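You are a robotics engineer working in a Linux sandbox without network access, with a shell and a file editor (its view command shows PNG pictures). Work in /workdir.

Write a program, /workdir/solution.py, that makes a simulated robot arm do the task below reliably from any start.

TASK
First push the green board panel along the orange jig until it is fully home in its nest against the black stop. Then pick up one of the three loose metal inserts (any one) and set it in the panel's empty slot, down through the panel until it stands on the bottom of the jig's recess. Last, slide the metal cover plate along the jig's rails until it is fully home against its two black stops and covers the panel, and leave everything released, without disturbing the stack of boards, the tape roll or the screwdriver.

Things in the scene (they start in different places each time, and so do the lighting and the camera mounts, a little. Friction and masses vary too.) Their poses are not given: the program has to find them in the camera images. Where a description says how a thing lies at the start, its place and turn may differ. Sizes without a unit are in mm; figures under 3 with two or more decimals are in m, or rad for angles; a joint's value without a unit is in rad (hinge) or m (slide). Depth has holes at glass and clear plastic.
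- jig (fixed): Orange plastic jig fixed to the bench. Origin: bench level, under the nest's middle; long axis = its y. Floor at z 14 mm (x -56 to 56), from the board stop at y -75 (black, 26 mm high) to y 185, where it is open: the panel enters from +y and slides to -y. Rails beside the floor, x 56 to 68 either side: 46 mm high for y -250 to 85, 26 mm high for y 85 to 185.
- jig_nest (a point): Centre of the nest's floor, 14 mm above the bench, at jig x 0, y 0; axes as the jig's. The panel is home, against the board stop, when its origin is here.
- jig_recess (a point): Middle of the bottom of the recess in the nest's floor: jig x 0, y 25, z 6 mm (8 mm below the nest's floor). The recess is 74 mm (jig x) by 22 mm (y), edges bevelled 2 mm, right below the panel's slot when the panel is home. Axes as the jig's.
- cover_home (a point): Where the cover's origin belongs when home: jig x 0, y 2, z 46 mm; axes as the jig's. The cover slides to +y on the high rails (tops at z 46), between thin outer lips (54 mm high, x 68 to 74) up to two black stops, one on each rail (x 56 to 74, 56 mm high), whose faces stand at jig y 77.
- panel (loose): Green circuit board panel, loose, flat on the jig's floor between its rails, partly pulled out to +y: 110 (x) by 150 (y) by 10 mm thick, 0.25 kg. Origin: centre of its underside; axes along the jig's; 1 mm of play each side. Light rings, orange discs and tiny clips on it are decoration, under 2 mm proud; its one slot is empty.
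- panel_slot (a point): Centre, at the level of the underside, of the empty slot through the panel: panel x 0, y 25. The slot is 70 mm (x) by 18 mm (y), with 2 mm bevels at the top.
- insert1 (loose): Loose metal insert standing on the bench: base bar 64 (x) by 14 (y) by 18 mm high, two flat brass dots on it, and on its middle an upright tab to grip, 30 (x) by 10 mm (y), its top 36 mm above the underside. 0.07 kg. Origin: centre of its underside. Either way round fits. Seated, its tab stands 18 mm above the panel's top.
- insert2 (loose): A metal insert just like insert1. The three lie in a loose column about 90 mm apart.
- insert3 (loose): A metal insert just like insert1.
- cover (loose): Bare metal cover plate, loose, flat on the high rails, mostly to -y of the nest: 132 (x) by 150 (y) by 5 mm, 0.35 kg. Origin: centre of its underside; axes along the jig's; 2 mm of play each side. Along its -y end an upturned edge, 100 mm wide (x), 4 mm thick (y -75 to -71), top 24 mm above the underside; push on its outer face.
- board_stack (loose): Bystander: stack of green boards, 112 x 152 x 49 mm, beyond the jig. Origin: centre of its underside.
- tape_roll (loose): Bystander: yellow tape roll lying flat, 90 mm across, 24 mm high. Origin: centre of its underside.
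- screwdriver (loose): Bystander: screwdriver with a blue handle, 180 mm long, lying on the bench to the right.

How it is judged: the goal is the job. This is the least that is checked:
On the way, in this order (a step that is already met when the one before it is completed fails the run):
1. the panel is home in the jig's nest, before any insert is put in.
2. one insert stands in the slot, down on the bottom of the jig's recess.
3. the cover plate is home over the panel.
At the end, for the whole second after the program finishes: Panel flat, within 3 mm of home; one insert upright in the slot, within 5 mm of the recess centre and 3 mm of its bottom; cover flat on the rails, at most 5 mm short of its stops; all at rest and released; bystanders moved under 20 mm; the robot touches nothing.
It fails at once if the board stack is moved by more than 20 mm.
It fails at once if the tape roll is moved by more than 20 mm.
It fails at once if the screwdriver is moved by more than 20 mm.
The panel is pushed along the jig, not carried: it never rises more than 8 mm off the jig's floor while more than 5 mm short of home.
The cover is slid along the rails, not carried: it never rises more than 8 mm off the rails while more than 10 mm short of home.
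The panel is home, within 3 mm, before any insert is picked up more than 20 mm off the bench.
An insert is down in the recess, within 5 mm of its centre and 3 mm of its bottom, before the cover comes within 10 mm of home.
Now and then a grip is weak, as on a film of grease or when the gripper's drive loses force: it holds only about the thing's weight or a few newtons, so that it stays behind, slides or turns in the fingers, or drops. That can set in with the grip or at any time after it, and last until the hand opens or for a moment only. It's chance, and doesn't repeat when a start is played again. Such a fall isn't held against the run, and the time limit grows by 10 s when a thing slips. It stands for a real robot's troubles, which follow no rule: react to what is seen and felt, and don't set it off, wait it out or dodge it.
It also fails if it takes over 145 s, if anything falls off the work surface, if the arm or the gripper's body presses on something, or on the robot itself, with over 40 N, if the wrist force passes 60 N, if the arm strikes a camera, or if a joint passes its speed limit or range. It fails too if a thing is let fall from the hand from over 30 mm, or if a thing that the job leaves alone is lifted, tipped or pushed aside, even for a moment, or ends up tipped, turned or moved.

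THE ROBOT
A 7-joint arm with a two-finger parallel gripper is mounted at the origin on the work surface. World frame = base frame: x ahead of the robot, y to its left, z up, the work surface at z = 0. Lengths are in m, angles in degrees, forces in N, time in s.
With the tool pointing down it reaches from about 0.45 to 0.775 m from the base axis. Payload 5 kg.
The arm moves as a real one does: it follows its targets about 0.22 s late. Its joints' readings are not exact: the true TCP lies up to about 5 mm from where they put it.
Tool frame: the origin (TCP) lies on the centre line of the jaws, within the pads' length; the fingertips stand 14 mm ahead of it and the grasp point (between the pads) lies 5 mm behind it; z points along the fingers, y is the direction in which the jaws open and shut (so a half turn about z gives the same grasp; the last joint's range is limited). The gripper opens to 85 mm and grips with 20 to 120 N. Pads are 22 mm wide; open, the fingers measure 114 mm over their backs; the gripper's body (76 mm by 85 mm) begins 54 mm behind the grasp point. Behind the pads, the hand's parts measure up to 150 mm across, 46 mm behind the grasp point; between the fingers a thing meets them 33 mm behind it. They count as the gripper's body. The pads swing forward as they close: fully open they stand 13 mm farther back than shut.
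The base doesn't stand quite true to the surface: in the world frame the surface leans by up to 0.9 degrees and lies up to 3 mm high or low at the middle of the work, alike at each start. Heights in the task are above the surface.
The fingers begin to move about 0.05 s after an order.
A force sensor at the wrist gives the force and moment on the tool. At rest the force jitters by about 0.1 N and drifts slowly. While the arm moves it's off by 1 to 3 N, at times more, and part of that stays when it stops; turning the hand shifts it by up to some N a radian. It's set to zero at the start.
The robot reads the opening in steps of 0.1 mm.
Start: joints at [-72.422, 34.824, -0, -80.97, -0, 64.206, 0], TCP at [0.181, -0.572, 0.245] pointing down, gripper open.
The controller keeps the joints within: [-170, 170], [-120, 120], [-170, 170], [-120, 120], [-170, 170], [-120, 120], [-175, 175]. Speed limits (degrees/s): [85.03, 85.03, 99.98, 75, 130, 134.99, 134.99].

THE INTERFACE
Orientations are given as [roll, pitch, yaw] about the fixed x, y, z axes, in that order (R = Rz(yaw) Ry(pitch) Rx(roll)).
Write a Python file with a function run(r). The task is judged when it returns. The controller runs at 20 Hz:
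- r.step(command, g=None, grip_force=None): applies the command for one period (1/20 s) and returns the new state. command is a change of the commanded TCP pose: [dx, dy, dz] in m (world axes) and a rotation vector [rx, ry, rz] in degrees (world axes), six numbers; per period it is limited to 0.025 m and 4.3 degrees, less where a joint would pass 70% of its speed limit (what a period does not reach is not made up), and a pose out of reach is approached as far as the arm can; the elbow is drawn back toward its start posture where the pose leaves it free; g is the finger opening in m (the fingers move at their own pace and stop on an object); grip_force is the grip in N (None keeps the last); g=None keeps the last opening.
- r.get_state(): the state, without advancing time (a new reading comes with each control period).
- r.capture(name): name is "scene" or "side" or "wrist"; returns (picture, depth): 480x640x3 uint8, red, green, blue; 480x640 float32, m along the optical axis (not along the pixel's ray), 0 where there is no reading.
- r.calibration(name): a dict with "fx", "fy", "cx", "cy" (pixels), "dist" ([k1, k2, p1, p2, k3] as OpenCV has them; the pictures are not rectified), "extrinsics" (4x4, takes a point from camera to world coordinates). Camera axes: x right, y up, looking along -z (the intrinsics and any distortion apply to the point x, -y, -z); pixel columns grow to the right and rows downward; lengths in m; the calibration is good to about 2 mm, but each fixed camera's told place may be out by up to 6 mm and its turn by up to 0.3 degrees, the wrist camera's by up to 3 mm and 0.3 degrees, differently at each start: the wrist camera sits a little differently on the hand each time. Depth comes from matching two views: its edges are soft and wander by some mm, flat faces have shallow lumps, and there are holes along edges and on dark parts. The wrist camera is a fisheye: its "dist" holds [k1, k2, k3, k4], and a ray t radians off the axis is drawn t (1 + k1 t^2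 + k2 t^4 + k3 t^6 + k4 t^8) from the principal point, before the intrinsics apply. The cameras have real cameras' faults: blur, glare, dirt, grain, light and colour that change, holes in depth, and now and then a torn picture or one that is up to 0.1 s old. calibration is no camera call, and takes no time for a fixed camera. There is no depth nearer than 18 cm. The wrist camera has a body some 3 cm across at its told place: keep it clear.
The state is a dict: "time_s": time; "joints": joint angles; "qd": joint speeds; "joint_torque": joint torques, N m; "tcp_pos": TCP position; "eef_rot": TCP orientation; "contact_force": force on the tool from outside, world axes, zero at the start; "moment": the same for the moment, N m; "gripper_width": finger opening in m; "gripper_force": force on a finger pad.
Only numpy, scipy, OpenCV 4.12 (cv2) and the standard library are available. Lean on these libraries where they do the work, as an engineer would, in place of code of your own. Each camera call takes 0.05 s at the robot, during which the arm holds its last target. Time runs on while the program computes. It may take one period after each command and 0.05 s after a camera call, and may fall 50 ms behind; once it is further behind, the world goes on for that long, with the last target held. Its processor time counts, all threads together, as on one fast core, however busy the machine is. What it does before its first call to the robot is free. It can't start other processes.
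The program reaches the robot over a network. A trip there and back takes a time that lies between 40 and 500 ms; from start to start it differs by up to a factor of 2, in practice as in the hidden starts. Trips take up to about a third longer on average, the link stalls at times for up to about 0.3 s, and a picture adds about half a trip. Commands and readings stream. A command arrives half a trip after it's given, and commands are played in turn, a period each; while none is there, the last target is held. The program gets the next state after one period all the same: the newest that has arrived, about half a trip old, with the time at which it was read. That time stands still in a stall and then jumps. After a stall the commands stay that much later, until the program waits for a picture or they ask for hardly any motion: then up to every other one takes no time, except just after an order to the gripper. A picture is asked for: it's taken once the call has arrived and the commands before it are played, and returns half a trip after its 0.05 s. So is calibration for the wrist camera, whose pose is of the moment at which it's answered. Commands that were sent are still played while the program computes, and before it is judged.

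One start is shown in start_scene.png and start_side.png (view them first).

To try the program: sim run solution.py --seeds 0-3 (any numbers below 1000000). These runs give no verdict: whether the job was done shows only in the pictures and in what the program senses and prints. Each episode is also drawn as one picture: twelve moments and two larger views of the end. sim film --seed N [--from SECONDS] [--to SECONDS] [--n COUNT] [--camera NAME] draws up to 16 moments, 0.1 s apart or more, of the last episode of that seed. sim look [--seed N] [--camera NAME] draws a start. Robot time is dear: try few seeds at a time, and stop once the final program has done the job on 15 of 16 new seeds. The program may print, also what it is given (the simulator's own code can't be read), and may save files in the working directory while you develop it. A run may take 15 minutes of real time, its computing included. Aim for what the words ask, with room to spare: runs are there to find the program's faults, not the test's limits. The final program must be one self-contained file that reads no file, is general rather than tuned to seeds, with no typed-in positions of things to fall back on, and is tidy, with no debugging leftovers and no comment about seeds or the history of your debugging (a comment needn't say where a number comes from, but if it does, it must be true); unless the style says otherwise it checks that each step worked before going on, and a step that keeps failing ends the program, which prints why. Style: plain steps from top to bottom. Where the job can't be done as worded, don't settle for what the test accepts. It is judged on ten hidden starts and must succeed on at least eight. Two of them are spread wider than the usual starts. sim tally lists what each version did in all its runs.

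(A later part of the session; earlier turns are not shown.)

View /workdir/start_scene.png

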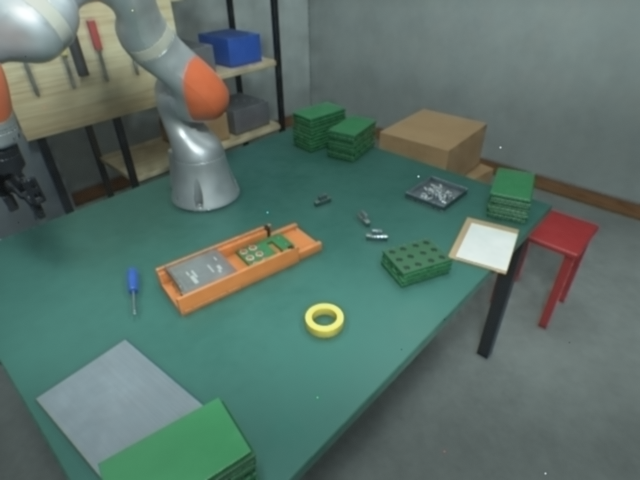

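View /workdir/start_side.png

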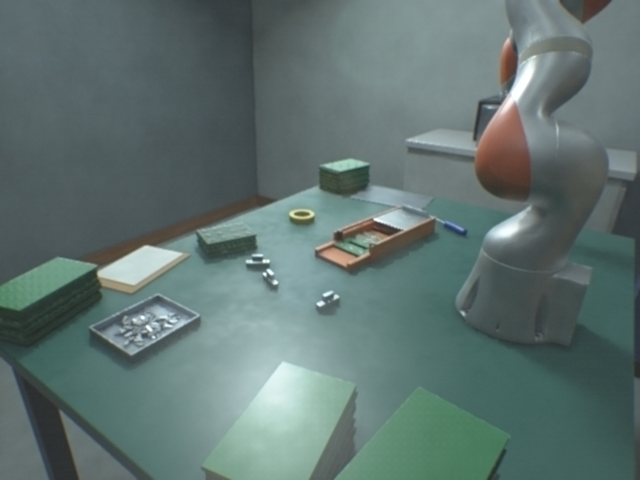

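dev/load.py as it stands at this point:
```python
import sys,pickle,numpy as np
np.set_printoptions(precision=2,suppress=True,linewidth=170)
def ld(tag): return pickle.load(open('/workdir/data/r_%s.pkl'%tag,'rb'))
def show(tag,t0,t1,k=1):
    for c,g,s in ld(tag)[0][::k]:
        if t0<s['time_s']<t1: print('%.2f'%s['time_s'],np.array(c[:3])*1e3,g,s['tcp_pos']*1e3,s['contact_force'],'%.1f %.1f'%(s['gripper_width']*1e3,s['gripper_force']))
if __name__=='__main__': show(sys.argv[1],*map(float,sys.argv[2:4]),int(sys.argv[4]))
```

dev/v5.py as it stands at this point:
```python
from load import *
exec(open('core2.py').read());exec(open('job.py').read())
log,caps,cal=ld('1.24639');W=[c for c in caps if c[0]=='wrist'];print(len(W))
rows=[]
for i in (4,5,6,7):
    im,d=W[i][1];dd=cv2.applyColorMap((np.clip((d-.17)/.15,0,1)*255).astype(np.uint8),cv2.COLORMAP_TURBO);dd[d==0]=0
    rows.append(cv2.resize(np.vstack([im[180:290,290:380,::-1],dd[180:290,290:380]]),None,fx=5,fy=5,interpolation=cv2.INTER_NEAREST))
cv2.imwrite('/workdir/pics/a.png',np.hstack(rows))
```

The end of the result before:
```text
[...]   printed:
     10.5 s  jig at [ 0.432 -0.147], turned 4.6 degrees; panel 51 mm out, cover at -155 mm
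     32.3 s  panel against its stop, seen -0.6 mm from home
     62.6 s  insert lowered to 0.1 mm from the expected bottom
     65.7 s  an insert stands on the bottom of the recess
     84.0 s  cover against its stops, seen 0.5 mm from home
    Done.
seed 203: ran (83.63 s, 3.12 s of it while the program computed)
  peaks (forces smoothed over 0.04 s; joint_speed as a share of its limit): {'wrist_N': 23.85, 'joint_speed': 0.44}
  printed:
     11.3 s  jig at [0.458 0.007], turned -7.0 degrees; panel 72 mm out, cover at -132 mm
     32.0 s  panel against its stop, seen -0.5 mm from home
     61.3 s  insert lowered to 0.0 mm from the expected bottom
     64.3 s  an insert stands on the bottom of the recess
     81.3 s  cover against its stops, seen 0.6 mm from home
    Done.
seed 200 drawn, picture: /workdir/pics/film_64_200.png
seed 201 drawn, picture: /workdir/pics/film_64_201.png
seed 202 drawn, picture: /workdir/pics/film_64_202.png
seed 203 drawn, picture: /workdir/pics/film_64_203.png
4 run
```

```bash
cd /workdir; sim run solution.py --seeds 204-209
```

```bash
cd /workdir; cat solution.py | sed -n '440,760p'
```

```text
seed 204: ran (92.48 s, 2.72 s of it while the program computed)
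  peaks (forces smoothed over 0.04 s; joint_speed as a share of its limit): {'wrist_N': 16.42, 'joint_speed': 0.45}
  printed:
     11.3 s  jig at [0.573 0.056], turned -7.0 degrees; panel 40 mm out, cover at -120 mm
     34.9 s  panel against its stop, seen -0.2 mm from home
     69.3 s  insert lowered to -0.8 mm from the expected bottom
     72.5 s  an insert stands on the bottom of the recess
     90.0 s  cover against its stops, seen 0.2 mm from home
    Done.
seed 205: ran (95.43 s, 3.03 s of it while the program computed)
  peaks (forces smoothed over 0.04 s; joint_speed as a share of its limit): {'wrist_N': 14.19, 'joint_speed': 0.46}
  printed:
     11.0 s  jig at [ 0.671 -0.093], turned -8.2 degrees; panel 36 mm out, cover at -147 mm
     37.5 s  panel against its stop, seen -0.7 mm from home
     70.9 s  insert lowered to 0.5 mm from the expected bottom
     74.1 s  an insert stands on the bottom of the recess
     92.8 s  cover against its stops, seen 0.2 mm from home
    Done.
seed 206: ran (72.8 s, 3.02 s of it while the program computed)
  peaks (forces smoothed over 0.04 s; joint_speed as a share of its limit): {'wrist_N': 14.11, 'joint_speed': 0.45}
  printed:
      9.7 s  jig at [ 0.622 -0.037], turned -4.4 degrees; panel 35 mm out, cover at -135 mm
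     28.4 s  panel against its stop, seen -0.3 mm from home
     53.5 s  insert lowered to 0.7 mm from the expected bottom
     56.3 s  an insert stands on the bottom of the recess
     70.7 s  cover against its stops, seen -0.1 mm from home
    Done.
seed 207: ran (75.63 s, 2.98 s of it while the program computed)
  peaks (forces smoothed over 0.04 s; joint_speed as a share of its limit): {'wrist_N': 22.72, 'joint_speed': 0.44}
  printed:
      9.7 s  jig at [ 0.471 -0.098], turned 1.6 degrees; panel 53 mm out, cover at -134 mm
     29.6 s  panel against its stop, seen -0.5 mm from home
     55.5 s  insert lowered to 0.1 mm from the expected bottom
     58.4 s  an insert stands on the bottom of the recess
     73.4 s  cover against its stops, seen 0.2 mm from home
    Done.
seed 208: ran (84.23 s, 2.78 s of it while the program computed)
  peaks (forces smoothed over 0.04 s; joint_speed as a share of its limit): {'wrist_N': 14.48, 'joint_speed': 0.45}
  printed:
     10.2 s  jig at [0.633 0.034], turned 0.8 degrees; panel 69 mm out, cover at -151 mm
     35.3 s  panel against its stop, seen -0.3 mm from home
     62.9 s  insert lowered to 0.4 mm from the expected bottom
     66.0 s  an insert stands on the bottom of the recess
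     82.0 s  cover against its stops, seen -0.4 mm from home
    Done.
seed 209: ran (88.03 s, 2.71 s of it while the program computed)
  peaks (forces smoothed over 0.04 s; joint_speed as a share of its limit): {'wrist_N': 12.77, 'joint_speed': 0.45}
  printed:
     10.8 s  jig at [0.639 0.036], turned -12.5 degrees; panel 66 mm out, cover at -159 mm
     36.7 s  panel against its stop, seen -0.6 mm from home
     65.1 s  insert lowered to 0.1 mm from the expected bottom
     68.3 s  an insert stands on the bottom of the recess
     85.6 s  cover against its stops, seen 0.2 mm from home
    Done.
seed 204 drawn, picture: /workdir/pics/film_70_204.png
seed 205 drawn, picture: /workdir/pics/film_70_205.png
seed 206 drawn, picture: /workdir/pics/film_70_206.png
seed 207 drawn, picture: /workdir/pics/film_70_207.png
seed 208 drawn, picture: /workdir/pics/film_70_208.png
seed 209 drawn, picture: /workdir/pics/film_70_209.png
6 run
```

```text
def along_jig(views, shape, jig, lowest, highest):
    """Jig y of a thing that slides between the rails, with its origin in the given range."""
    def window(xy):
        own = local(xy, jig)
        return (np.abs(own[:, 0]) < 50 * MM) & (own[:, 1] > lowest - 65 * MM)

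    outline = Outline(views, shape, jig, 1.0, 3, window=window)
    y = min(np.arange(lowest, highest, 3 * MM), key=lambda y: outline.misfit(shifted(jig, 0, y), 2 * MM))
    return local(fit(views, shape, shifted(jig, 0, y), (1,), (0.5 * MM,), window=window), jig)[1]


def panel_along(views, jig):
    return along_jig(views, PANEL, jig, -5 * MM, 140 * MM)


def cover_along(views, jig):
    return along_jig(views, COVER, jig, -230 * MM, 20 * MM)


def is_upright_insert(points, pose, base=0.0):
    """Whether the readings around a pose are those of an insert standing at height base."""
    xy, z = local(points, pose), points[:, 2] - base
    off_bar, off_tab = outside(xy, BAR), outside(xy, TAB)
    body = np.sum((z > 6 * MM) & (off_bar < 0))
    tab = np.sum((np.abs(z - TAB_TOP) < 2 * MM) & (off_tab < 0))
    too_high = np.sum((z > np.where(off_tab < 4 * MM, TAB_TOP, BAR_TOP) + 3 * MM) & (off_bar < 0))
    too_low = np.sum((z < np.where(off_tab < -2.5 * MM, TAB_TOP, BAR_TOP) - 3 * MM) & (off_bar < -2.5 * MM))
    return tab >= 30 and too_high + too_low < 0.1 * body


def room_for_fingers(points, pose, opening, tip_z):
    """Free distance beside and behind two fingers lowered to tip_z, counted up to 20 mm."""
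    points = points[points[:, 2] > tip_z - 2 * MM]
    x, y = np.abs(local(points, pose)).T
    flare = np.clip(points[:, 2] - tip_z - 25 * MM, 0, None)     # the fingers widen toward the hand
    distance = np.maximum(x - PAD, y - opening / 2 - FINGER) - flare
    return np.sort(np.r_[distance[y > opening / 2 - MM], np.full(8, 20 * MM)])[7]


# ---------------------------------------------------------------- the job

class Job:
    def __init__(self, r):
        self.arm = Arm(r)
        self.camera = WristCamera(self.arm)
        self.untouched = []          # likely places of inserts that have not been handled
        self.last_spot = None        # where the insert last handled stood on the bench

    def say(self, text):
        print(f"{self.arm.time:5.1f} s  {text}")

    # Getting ready

    def survey(self):
        """Finds the jig and likely inserts roughly, with the fixed cameras."""
        for _ in range(3):
            self.bench = np.vstack([fixed_camera_points(self.arm.r, name) for name in ("scene", "side")])
            score, self.jig = rough_jig(self.bench)
            if score > 0.4:
                self.untouched = [pose for _, pose in rough_inserts(self.bench, 4 * MM)]
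                self.yaw = nearest_turn(self.jig[2], azimuth(self.jig))
                return
        raise Failed("the fixed cameras don't show the jig")

    def calibrate(self):
        """Sees the panel at two turns of the hand, which reveals the wrist camera's errors."""
        for _ in range(2):
            yaws, spot = (self.yaw - np.pi / 2, self.yaw), shifted(self.jig, 0, 50 * MM)
            normals, panels = [], []
            for yaw in yaws:
                view = self.camera.look(spot, yaw)
                self.jig = fit([view], JIG, self.jig, passes=(4 * MM, 2 * MM, 0.5 * MM))
                normals.append(view.normal)
                panels.append(shifted(self.jig, 0, panel_along([view], self.jig)))
            offset, tilt = turning_part(*panels, *yaws), turning_part(*normals, *yaws)
            if np.linalg.norm(offset) < 6 * MM:
                break
        else:
            raise Failed("two views of the jig disagree")
        flip = tool_down(0)
        self.camera.mount_pos -= flip.apply(np.r_[offset, 0])
        self.camera.mount_rot = flip * upright(np.r_[tilt, 1]) * flip * self.camera.mount_rot
        self.arm.level = upright(normals[1] - np.r_[rot2(yaws[1]) @ tilt, 0])
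        self.arm.resync()
        self.measure([self.camera.view()])
        self.yaw = nearest_turn(self.jig[2], self.yaw)

        # A jig too near the base for an upright hand is worked with the wrist leaning outward.
        nearest = min(np.hypot(*shifted(self.jig, 0, y)[:2]) for y in np.linspace(-0.24, 0.18, 40))
        self.lean = np.arcsin(max(MIN_REACH - nearest, 0) / WRIST)
        self.say(f"jig at {np.round(self.jig[:2], 3)}, turned {np.degrees(self.jig[2]):.1f} degrees; "
                 f"panel {self.panel_y / MM:.0f} mm out, cover at {self.cover_y / MM:.0f} mm")

    def touch_jig(self):
        """Touches the jig behind the panel, to learn how high the fingertips really are."""
        y = self.panel_y + HALF_LENGTH + FINGER_END + START_GAP
        spot, height = shifted(self.jig, 0, y), FLOOR_Z
        if y > 187 * MM:
            spot, height = shifted(self.jig, 62 * MM, 150 * MM), LOW_RAIL_Z
        expected = self.tcp_z(height) + PAD * np.sin(self.lean)
        self.arm.jaws(0)
        self.hover(spot, expected + 4 * MM, self.yaw)
        if not self.arm.feel(spot, expected - 6 * MM, TOUCH_LEAD, 3):
            raise Failed("the jig is not felt where it was seen")
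        error = self.arm.pos[2] - expected
        self.camera.mount_pos[2] -= error
        self.ground += error
        self.arm.move(spot, self.tcp_z(height + 6 * MM))

    def measure(self, views):
        """Takes the places of the jig, the panel and the cover from wrist views."""
        self.views, self.ground = views, views[0].ground
        self.points = np.vstack([view.points for view in views])
        self.jig = fit(views, JIG, self.jig)
        self.panel_y, self.cover_y = panel_along(views, self.jig), cover_along(views, self.jig)
        self.slot = shifted(self.jig, 0, self.panel_y + SLOT_Y)

    def inspect(self):
        self.measure([self.camera.look(shifted(self.jig, -15 * MM, SLOT_Y), self.yaw)])

    def inspect_crosswise(self):
        """Adds a view from another side, where the glare falls differently."""
        self.measure(self.views + [self.camera.look(shifted(self.jig, 0, 0), self.yaw + np.pi / 2)])

    def tcp_z(self, tip_z):
        """The TCP height that puts the fingertips tip_z above the bench at the jig."""
        return self.ground + tip_z + TIP

    def hover(self, spot, z, yaw):
        """Goes above a spot, then straight down to height z."""
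        self.arm.move(spot, CARRY_Z, yaw, self.lean)
        self.arm.move(spot, z)

    # Pushing

    def push(self, way, face_y, home_y, tip_z, thickness):
        """Pushes a face along jig y with shut fingers; says whether a stop was felt."""
        arm, z = self.arm, self.tcp_z(tip_z)
        start = shifted(self.jig, 0, face_y - way * (thickness + START_GAP))
        if np.linalg.norm(arm.target - np.r_[start[:2], z]) > 2 * MM:
            arm.rise()
            arm.jaws(0)
            self.hover(start, z, self.yaw)
        home = shifted(self.jig, 0, home_y - way * thickness)
        stopped = (arm.feel(shifted(home, 0, -way * 4 * MM), z, SLIDE_LEAD, 12)
                   or arm.feel(shifted(home, 0, way * 5 * MM), z, STOP_LEAD, 5))
        arm.move(shifted(np.r_[arm.target[:2], self.jig[2]], 0, -way * 8 * MM), z)
        return stopped

    def push_panel_home(self):
        for _ in range(3):
            stopped = self.push(-1, self.panel_y + HALF_LENGTH, HALF_LENGTH, 20 * MM, FINGER_END)
            self.inspect()
            if stopped and abs(self.panel_y) < 1.5 * MM:
                self.say(f"panel against its stop, seen {self.panel_y / MM:.1f} mm from home")
                return
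        raise Failed(f"the panel stays {self.panel_y / MM:.1f} mm from home")

    def push_cover_home(self):
        for _ in range(3):
            stopped = self.push(1, self.cover_y - HALF_LENGTH, COVER_HOME_Y - HALF_LENGTH, 53 * MM, FINGER)
            self.inspect()
            short = COVER_HOME_Y - self.cover_y
            if stopped and abs(short) < 2.5 * MM:
                self.say(f"cover against its stops, seen {short / MM:.1f} mm from home")
                return
        raise Failed(f"the cover stays {short / MM:.1f} mm from home")

    # Choosing an insert

    def grip_yaw(self, pose):
        """Of the two ways round, the one nearer both the arm's heading and the slot's."""
        return nearest_turn(pose[2], (azimuth(pose) + self.yaw) / 2)

    def reaches(self, pose):
        return MIN_REACH - 3 * MM < np.hypot(*shifted(pose, WRIST * np.sin(self.lean), 0)[:2]) < MAX_REACH

    def best_insert(self, view, spot):
        """The upright insert to take from the bench, or None; one already handled comes first."""
        choices = []
        for score, pose in rough_inserts(view.points, 3 * MM):
            if score < 0.2 or outside(local(pose, self.jig), JIG_BASE) < 0:
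                continue
            pose = fit([view], INSERT, pose)
            pose[2] = self.grip_yaw(pose)
            room = room_for_fingers(view.points, pose, NARROW, TAB_GRIP)
            if self.reaches(pose) and room > 3 * MM and is_upright_insert(view.points, pose):
                cost = np.linalg.norm(pose[:2] - spot[:2]) - 20 * min(room, 12 * MM)
                choices.append((self.is_untouched(pose), cost, pose))
        return min(choices, key=lambda choice: choice[:2])[2] if choices else None

    def is_untouched(self, pose):
        return any(np.linalg.norm(pose[:2] - other[:2]) < 20 * MM for other in self.untouched)

    def insert_on_bench(self):
        """Looks at the likely spots until an insert is seen from above; gives pose and grip height."""
        spots = self.untouched
        if self.last_spot is not None:
            fallen = self.best_insert(self.views[0], self.last_spot)
            spots = [self.last_spot if fallen is None or self.is_untouched(fallen) else fallen] + spots
        for spot in spots:
            yaw = self.grip_yaw(spot)
            for _ in range(2):
                view = self.camera.look(shifted(np.r_[spot[:2], yaw], -20 * MM, 0), yaw)
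                pose = self.best_insert(view, spot)
                if pose is None:
                    yaw = nearest_turn(yaw + np.pi / 2, azimuth(spot))
                elif np.linalg.norm(pose[:2] - view.eye[:2]) > 0.1:
                    spot, yaw = pose, pose[2]
                else:
                    self.last_spot = pose
                    self.untouched = [other for other in self.untouched
                                      if np.linalg.norm(pose[:2] - other[:2]) >= 20 * MM]
                    return pose, view.ground + TAB_GRIP + TIP
        raise Failed("no upright insert with room for the fingers is within reach")

    # Handling an insert

    def grip(self, pose, z, opening):
        """Takes hold of a thing and lifts it; says whether it is in the hand."""
        arm = self.arm
        arm.jaws(opening)
        self.hover(pose, z, pose[2])
        arm.jaws_and_wait(0)
        for _ in range(2):
            if arm.pad_forces[-1] < GRIP_FORCE / 2:
                self.say("the grip feels weak; gripping again")
                arm.jaws_and_wait(opening)
                arm.jaws_and_wait(0)
        arm.move(pose, CARRY_Z)
        return arm.holding

    def held_true(self):
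        """Whether the insert sits in the fingers as it was gripped."""
        if not self.arm.holding or self.arm.width > 12 * MM:
            return False
        shifts = (self.camera.held_shift() for _ in range(2))
        return any(shift is None or abs(shift) < 2.5 * MM for shift in shifts)

    def release(self):
        """Opens the fingers a little and lifts them straight off."""
        self.arm.jaws_and_wait(min(self.arm.width + 14 * MM, WIDE))
        self.arm.rise()

    def put_down(self, pose, z, margin):
        """Lowers what is in the hand until it stands, from margin above height z."""
        if self.arm.holding:
            self.hover(pose, z + margin, pose[2])
            self.arm.feel(pose, z + 0.3 * MM, LOWER_LEAD, 3)
            self.release()

    def carry_to_slot(self, pose, z):
        """Sets the held insert in the slot, or back where it stood; says whether the bottom was felt."""
        arm, seated = self.arm, self.tcp_z(RECESS_Z + TAB_GRIP)
        arm.move(self.slot, CARRY_Z, self.yaw)
        if self.held_true():
            arm.move(self.slot, seated + 21 * MM)
            touched = (arm.feel(self.slot, seated + 1.5 * MM, LOWER_LEAD, 4)
                       or arm.feel(self.slot, seated - MM, TOUCH_LEAD, 2))
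            above = arm.pos[2] - seated
            self.say(f"insert lowered to {above / MM:.1f} mm from the expected bottom")
            if above < 14 * MM:      # an insert that has slid down in the pads stands early
                self.release()
                return touched and above < 2 * MM
            arm.rise()
        else:
            self.say("the insert slipped on the way")
        self.put_down(pose, z, 16 * MM)
        return False

    # What lies on the jig

    def insert_is_seated(self, bottom_felt):
        """Goes by sight, or by what was felt if glare hides the tab."""
        if np.sum(outside(local(self.points, self.slot), TAB) < 0) < 60:
            return bottom_felt and len(self.views) > 1
        pose = fit(self.views, INSERT[1:], self.slot, (0, 1), base=RECESS_Z)
        return (np.linalg.norm(local(pose, self.jig) - [0, SLOT_Y]) < 4 * MM
                and is_upright_insert(self.points, pose, RECESS_Z))

    def slot_is_empty(self):
        z = self.points[outside(local(self.points, self.slot), BAR) < 0, 2]
        return np.sum(z < FLOOR_Z) > 150 and np.mean(z < FLOOR_Z) > 0.8

    def stray_points(self):
        """The points of a thing that lies on the jig, or None."""
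        xy = local(self.points, self.jig)
        panel, cover = self.panel_y / MM, self.cover_y / MM
        surface = np.full(len(xy), np.inf)
        for height, rect in ((14, JIG_BASE[0]), (24, (-56, 56, panel - 90, panel + 75)),
                             (26, (56, 68, 85, 185)), (51, (-66, 66, -250, cover + 75)),
                             (56, (56, 74, -250, 89)), (70, (-74, 74, -250, cover - 60))):
            surface[outside(xy, [rect]) < 3 * MM] = height * MM
        stray = self.points[self.points[:, 2] > surface + 5 * MM]
        if len(stray) >= 80:
            stray = stray[cKDTree(stray).query_ball_point(stray, 3 * MM, return_length=True) >= 10]
        return stray if len(stray) >= 80 else None

    def insert_on_jig(self, stray):
        """Pose and grip height of a stray insert, or None if it can't be taken by its tab."""
        top = np.percentile(stray[:, 2], 95)
        tab = stray[stray[:, 2] > top - 4 * MM]
        base = np.median(tab[:, 2]) - TAB_TOP
        pose = fit(self.views, INSERT if base > 12 * MM else INSERT[1:], box_pose(tab), base=base)
        pose[2] = self.grip_yaw(pose)
        if (base > RECESS_Z - 2 * MM and is_upright_insert(self.points, pose, base) and self.reaches(pose)
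                and room_for_fingers(self.points, pose, NARROW, base + TAB_GRIP) > MM):
            return pose, self.tcp_z(base + TAB_GRIP)
        return None

    def free_spot(self):
        """The clear patch of bench within reach that is nearest to the slot."""
        points = np.vstack([self.bench, self.points])
        spots = points[np.abs(points[:, 2]) < 2 * MM, :2][::20]
        radius = np.hypot(*spots.T)
        clear = cKDTree(points[points[:, 2] > 10 * MM, :2][::3]).query(spots)[0] > 75 * MM
        spots = spots[clear & (radius > MIN_REACH + 0.03) & (radius < MAX_REACH - 0.05)]
        if not len(spots):
            raise Failed("there is no clear patch of bench for the fallen insert")
        return spots[np.argmin(np.linalg.norm(spots - self.slot[:2], axis=1))]
```

```bash
cd /workdir; sim run solution.py --seeds 210-215; sim film --seed 204 --from 42 --to 73 --n 12 --camera wrist
```

```text
seed 210: ran (84.57 s, 3.48 s of it while the program computed)
  peaks (forces smoothed over 0.04 s; joint_speed as a share of its limit): {'wrist_N': 15.1, 'joint_speed': 0.45}
  printed:
     11.1 s  jig at [0.607 0.058], turned 2.9 degrees; panel 57 mm out, cover at -128 mm
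     34.0 s  panel against its stop, seen -0.7 mm from home
     63.0 s  insert lowered to -0.0 mm from the expected bottom
     66.0 s  an insert stands on the bottom of the recess
     82.2 s  cover against its stops, seen 0.4 mm from home
    Done.
seed 211: ran (94.54 s, 3.45 s of it while the program computed)
  peaks (forces smoothed over 0.04 s; joint_speed as a share of its limit): {'wrist_N': 19.5, 'joint_speed': 0.44}
  printed:
     11.3 s  jig at [ 0.557 -0.063], turned 3.2 degrees; panel 79 mm out, cover at -160 mm
     36.8 s  panel against its stop, seen -0.6 mm from home
     69.6 s  insert lowered to -0.1 mm from the expected bottom
     72.8 s  an insert stands on the bottom of the recess
     92.0 s  cover against its stops, seen 0.6 mm from home
    Done.
seed 212: ran (74.63 s, 3.16 s of it while the program computed)
  peaks (forces smoothed over 0.04 s; joint_speed as a share of its limit): {'wrist_N': 14.84, 'joint_speed': 0.45}
  printed:
      9.9 s  jig at [ 0.607 -0.003], turned 7.1 degrees; panel 37 mm out, cover at -153 mm
     30.1 s  panel against its stop, seen -0.2 mm from home
     55.3 s  insert lowered to 0.3 mm from the expected bottom
     58.0 s  an insert stands on the bottom of the recess
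     72.6 s  cover against its stops, seen 0.0 mm from home
    Done.
seed 213: ran (92.98 s, 3.08 s of it while the program computed)
  peaks (forces smoothed over 0.04 s; joint_speed as a share of its limit): {'wrist_N': 18.64, 'joint_speed': 0.44}
  printed:
     11.6 s  jig at [0.53  0.057], turned -3.0 degrees; panel 71 mm out, cover at -153 mm
     37.3 s  panel against its stop, seen -0.8 mm from home
     68.6 s  insert lowered to 0.1 mm from the expected bottom
     71.8 s  an insert stands on the bottom of the recess
     90.4 s  cover against its stops, seen 0.6 mm from home
    Done.
seed 214: ran (80.01 s, 2.78 s of it while the program computed)
  peaks (forces smoothed over 0.04 s; joint_speed as a share of its limit): {'wrist_N': 22.65, 'joint_speed': 0.45}
  printed:
      9.4 s  jig at [ 0.486 -0.062], turned 9.9 degrees; panel 70 mm out, cover at -144 mm
     30.5 s  panel against its stop, seen -0.6 mm from home
     59.0 s  insert lowered to -0.0 mm from the expected bottom
     62.0 s  an insert stands on the bottom of the recess
     77.9 s  cover against its stops, seen 0.1 mm from home
    Done.
seed 215: ran (80.26 s, 2.55 s of it while the program computed)
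  peaks (forces smoothed over 0.04 s; joint_speed as a share of its limit): {'wrist_N': 19.32, 'joint_speed': 0.45}
  printed:
     10.1 s  jig at [ 0.554 -0.015], turned 8.8 degrees; panel 34 mm out, cover at -124 mm
     31.1 s  panel against its stop, seen -0.5 mm from home
     59.1 s  insert lowered to 0.5 mm from the expected bottom
     62.1 s  an insert stands on the bottom of the recess
     78.0 s  cover against its stops, seen -0.0 mm from home
    Done.
seed 210 drawn, picture: /workdir/pics/film_76_210.png
seed 211 drawn, picture: /workdir/pics/film_76_211.png
seed 212 drawn, picture: /workdir/pics/film_76_212.png
seed 213 drawn, picture: /workdir/pics/film_76_213.png
seed 214 drawn, picture: /workdir/pics/film_76_214.png
seed 215 drawn, picture: /workdir/pics/film_76_215.png
6 run
picture: /workdir/pics/part_2_204.png
```

View /workdir/pics/part_2_204.png

```bash
cd /workdir; python3 - <<'E'
import cv2,glob,numpy as np
F=sorted(glob.glob('pics/film_*_2[01][0-9].png'),key=lambda f:f[-7:]);T=[]
for f in F:
    i=cv2.imread(f);a=cv2.resize(i[675:],None,fx=.55,fy=.55,interpolation=cv2.INTER_AREA);b=cv2.resize(i[:225,:300],(330,a.shape[0]))
    t=np.hstack([b,a]);cv2.putText(t,f[-7:-4],(5,240),0,.7,(0,255,255),2);T.append(t)
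cv2.imwrite('pics/a.png',np.vstack([np.hstack(T[i:i+2]) for i in range(0,16,2)]))
E
sim tally; awk 'length>110' solution.py; wc -l solution.py
```

View /workdir/pics/a.png

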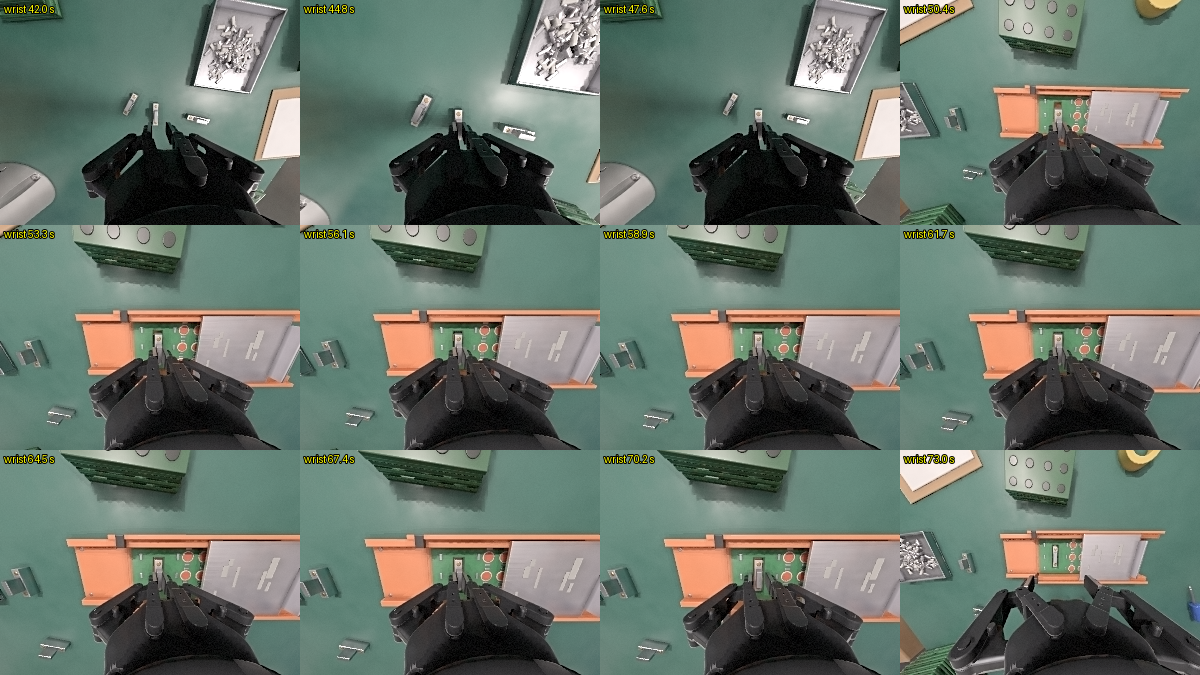

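```text
versions 1-1: 2 runs
version 2, dev/probe1.py: 12 runs, on seeds 0-11; peak wrist force 0 N, highest fall 0 mm, largest shift of a thing to be left alone 0 mm
version 3, dev/probe2.py: 2 runs, on seeds 0-1; peak wrist force 2 N, highest fall 0 mm, largest shift of a thing to be left alone 0 mm
version 4, dev/probe3.py: 24 runs, on seeds 100-123; peak wrist force 0 N, highest fall 0 mm, largest shift of a thing to be left alone 0 mm
version 5, dev/probe4.py: 2 runs, on seeds 0-1; peak wrist force 61 N, highest fall 0 mm, largest shift of a thing to be left alone 0 mm
version 6, dev/t.py: 2 runs, on seeds 2-3; peak wrist force 66 N, highest fall 0 mm, largest shift of a thing to be left alone 0 mm
version 7, dev/t.py: 1 runs, on seeds 4; peak wrist force 15 N, highest fall 0 mm, largest shift of a thing to be left alone 0 mm
version 8, dev/t.py: 4 runs, on seeds 0,2,6,102; peak wrist force 24 N, highest fall 0 mm, largest shift of a thing to be left alone 0 mm
version 9, dev/t.py: 4 runs, on seeds 1,3,5,7; peak wrist force 34 N, highest fall 3 mm, largest shift of a thing to be left alone 0 mm
version 10, dev/t.py: 4 runs, on seeds 6,8-10; peak wrist force 23 N, highest fall 8 mm, largest shift of a thing to be left alone 0 mm
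version 11, dev/t.py: 2 runs, on seeds 8-9; peak wrist force 21 N, highest fall 15 mm, largest shift of a thing to be left alone 0 mm
version 12, dev/t.py: 1 runs, on seeds 9; peak wrist force 13 N, highest fall 16 mm, largest shift of a thing to be left alone 0 mm
version 13, solution.py as it stands: 16 runs, on seeds 200-215; peak wrist force 31 N, highest fall 0 mm, largest shift of a thing to be left alone 0 mm
839 solution.py
```

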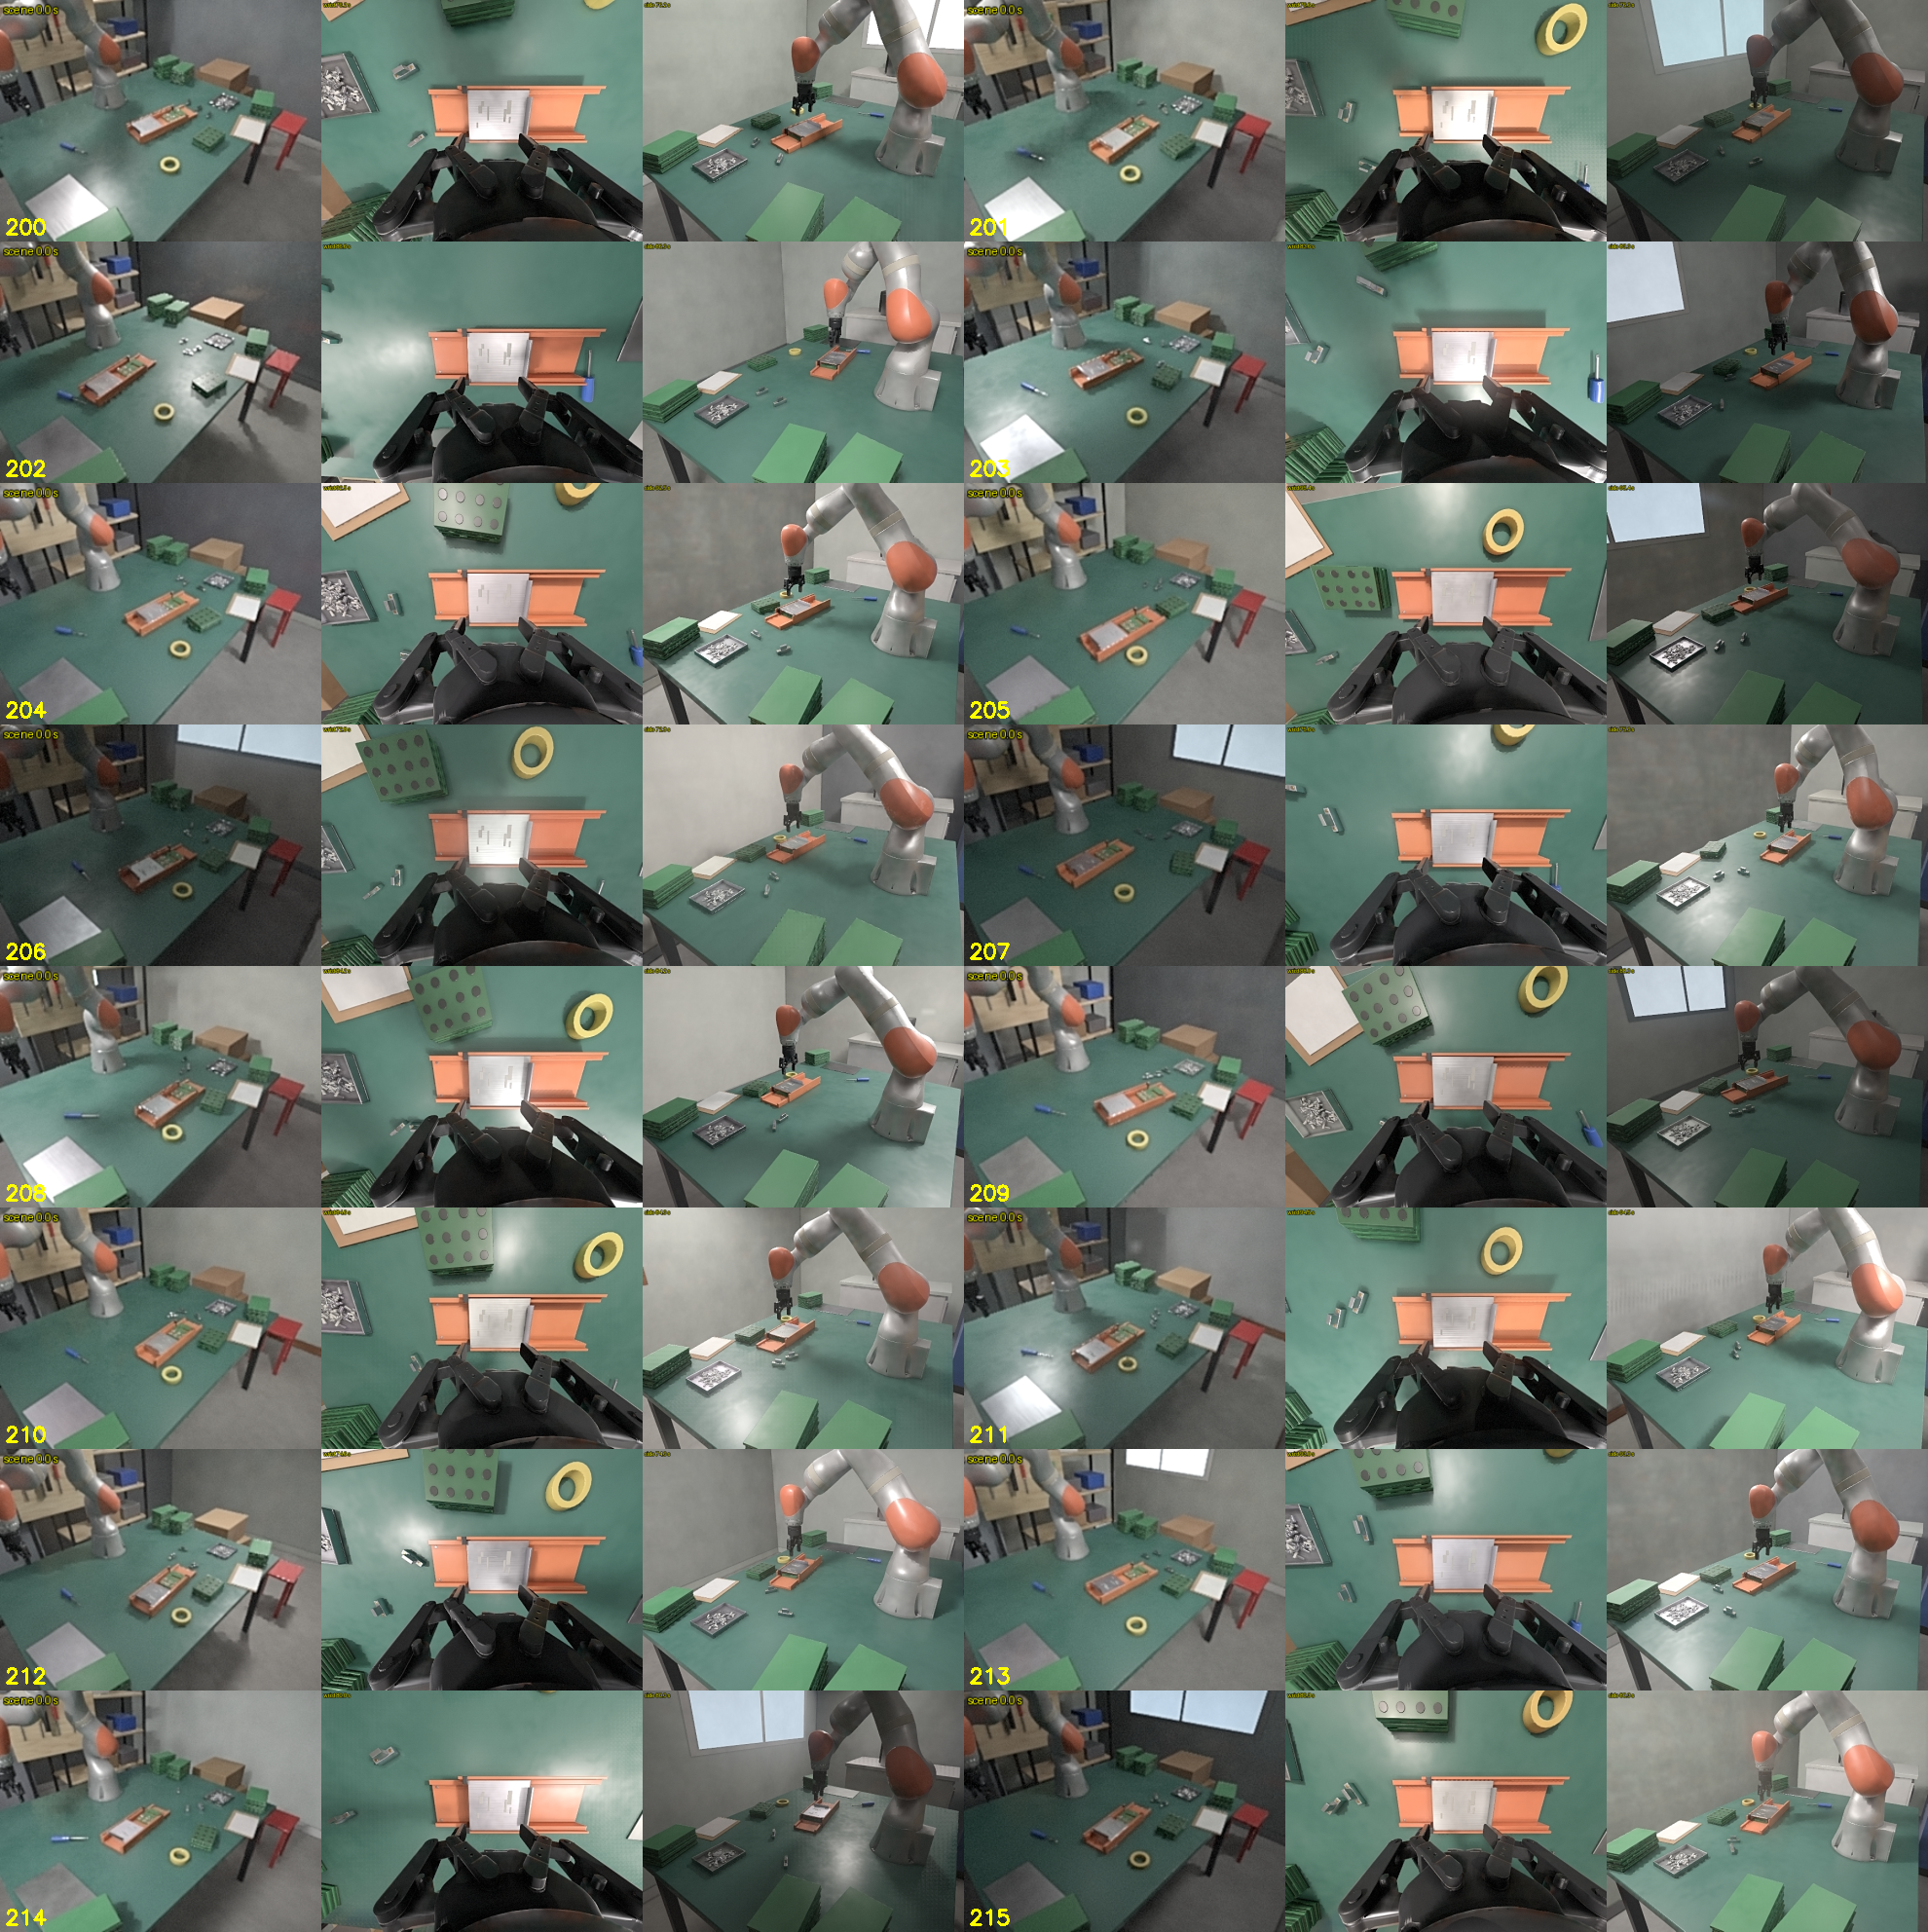

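```bash
cd /workdir/dev; cat > replay.py <<'E'
# offline: feed the recorded pictures of an injected drop to the final recovery logic, with a mock arm
from load import *
import sys;sys.dont_write_bytecode=True;sys.path.insert(0,'/workdir')
import solution as S
for tag in ('1.23535','1.26107'):
    log,caps,cal=ld(tag);W=[c for c in caps if c[0]=='wrist']
    class R:
        def get_state(s): return log[0][2]
        def calibration(s,n): return cal[n]
        def capture(s,n):
            if n!='wrist': return [c[1] for c in caps if c[0]==n][0]
            _,o,st=W.pop(0);j.arm.state=st;lean=j.arm.lean;j.arm.resync();j.arm.lean=lean;return o
    j=S.Job(R());a=j.arm
    for n in ('sweep','move','rise','jaws_and_wait'): setattr(a,n,lambda *x,**k:None)
    a.feel=lambda *x:True;a.pad_forces.append(23.);a.lean=0.
    S.Arm.width=property(lambda s:.0093)
    j.survey();j.calibrate();j.push=lambda *x:True;j.push_panel_home()
    real=j.carry_to_slot
    def first(*x): j.carry_to_slot=second;return False
    def second(*x): print('   in-hand check:',j.held_true());return True
    j.carry_to_slot=first
    j.seat_insert();j.push_cover_home();print('pictures left',len(W))
E
python3 replay.py; rm -rf /workdir/__pycache__; sed -n '1,62p;795,840p' ../solution.py
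```

```text
  9.3 s  jig at [ 0.64 -0.09], turned 6.8 degrees; panel 75 mm out, cover at -162 mm
 31.3 s  panel against its stop, seen -0.4 mm from home
 56.1 s  an insert has fallen on the jig; clearing it away
   in-hand check: True
110.7 s  an insert stands on the bottom of the recess
126.1 s  cover against its stops, seen -0.1 mm from home
pictures left 0
 10.3 s  jig at [0.58 0.13], turned 6.9 degrees; panel 49 mm out, cover at -160 mm
 33.0 s  panel against its stop, seen -0.6 mm from home
 57.5 s  an insert has fallen on the jig; clearing it away
   in-hand check: True
122.9 s  an insert stands on the bottom of the recess
139.7 s  cover against its stops, seen 0.5 mm from home
pictures left 0
"""Push the panel home, seat an insert in its slot, and slide the cover over it.

All measuring is done on depth pictures, since glare can white out the colours.
The fixed cameras give rough places; the wrist camera gives exact ones.
A pose is (x, y, yaw) on the bench, in m and rad. The steps are in run(), at the end.
"""
from collections import deque
from itertools import product

import cv2
import numpy as np
from scipy.optimize import minimize
from scipy.spatial import cKDTree
from scipy.spatial.transform import Rotation
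from scipy.special import expit

MM = 1e-3
PERIOD = 0.05

# Outlines, in mm in each thing's own frame. A layer is (lowest, highest, top,
# rectangles): points between the two heights belong inside the rectangles, and
# rays that go on below the top pass outside. Rectangles (x0, x1, y0, y1) are
# mirrored about x = 0.
JIG_BASE = [(-68, 68, -250, 185)]
BAR = [(-32, 32, -7, 7)]
TAB = [(-15, 15, -5, 5)]
JIG = [(11.5, 16.5, 14, JIG_BASE),
       (43.5, 48.5, 46, [(56, 74, -250, 85)]),
       (53, 58, 55, [(68, 74, -250, 85), (56, 74, 77, 89)])]
PANEL = [(21, 27, 24, [(-68, 68, -75, 15), (-68, 68, 35, 75), (36, 68, -75, 75)])]
COVER = [(48.5, 53, 51, [(-66, 66, -75, 75)]), (66, 73, 70, [(-50, 50, -75, -71)])]
INSERT = [(13, 40, 18, BAR), (23, 40, 36, TAB)]

FLOOR_Z = 14 * MM
LOW_RAIL_Z = 26 * MM
RECESS_Z = 6 * MM
SLOT_Y = 25 * MM
HALF_LENGTH = 75 * MM        # of the panel and of the cover
COVER_HOME_Y = 2 * MM
BAR_TOP = 18 * MM            # these three are heights above the insert's underside
TAB_GRIP = 22 * MM
TAB_TOP = 36 * MM

TIP = 14 * MM                # fingertips ahead of the TCP
PAD = 11 * MM                # half the width of a pad
FINGER_END = 7 * MM          # thickness of a finger's last 5 mm
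FINGER = 14.5 * MM           # its thickness above that
START_GAP = 10.5 * MM        # between a finger and the face it is about to push
WIDE, NARROW = 85 * MM, 26 * MM
GRIP_FORCE = 20
WRIST = 0.285                # wrist joint behind the TCP
MIN_REACH = 0.418            # wrist joint from the base axis, with the elbow near its limit
MAX_REACH = 0.77
LOOK_Z = 0.15                # TCP height that keeps the jig within the wrist camera's depth range
CARRY_Z = 0.11               # TCP height at which a held insert clears the jig

# How far a target may run ahead of the arm where it may touch something.
TOUCH_LEAD = 0.6 * MM
LOWER_LEAD = 1.3 * MM
STOP_LEAD = 1.5 * MM
SLIDE_LEAD = 20 * MM

        for _ in range(6):
            bottom_felt = False
            insert = self.insert_on_bench() if stray is None else self.insert_on_jig(stray)
            if insert is None:
                self.say("an insert has fallen on the jig; clearing it away")
                self.clear_away(stray)
            elif self.grip(*insert, NARROW) and self.held_true():
                bottom_felt = self.carry_to_slot(*insert)
            else:
                self.say("the insert slipped as it was lifted")
                self.put_down(*insert, 16 * MM)
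                if stray is None:
                    continue

            self.inspect()
            seated = self.insert_is_seated(bottom_felt)
            if not seated and (not self.slot_is_empty() or self.stray_points() is not None):
                self.inspect_crosswise()
                seated = self.insert_is_seated(bottom_felt)
            if seated:
                self.say("an insert stands on the bottom of the recess")
                return

            stray = self.stray_points()
            if stray is None and not self.slot_is_empty():
                raise Failed("the slot is neither seen empty nor properly filled")
            if stray is None and self.panel_y > 1.5 * MM:
                self.push_panel_home()
        raise Failed("no insert could be seated")


def run(r):
    try:
        job = Job(r)
        job.survey()
        job.calibrate()
        job.touch_jig()
        job.push_panel_home()
        job.seat_insert()
        if job.panel_y > 1.5 * MM:
            job.push_panel_home()
        job.push_cover_home()
        print("Done.")
    except Failed as reason:
        print("Stopped:", reason)
```

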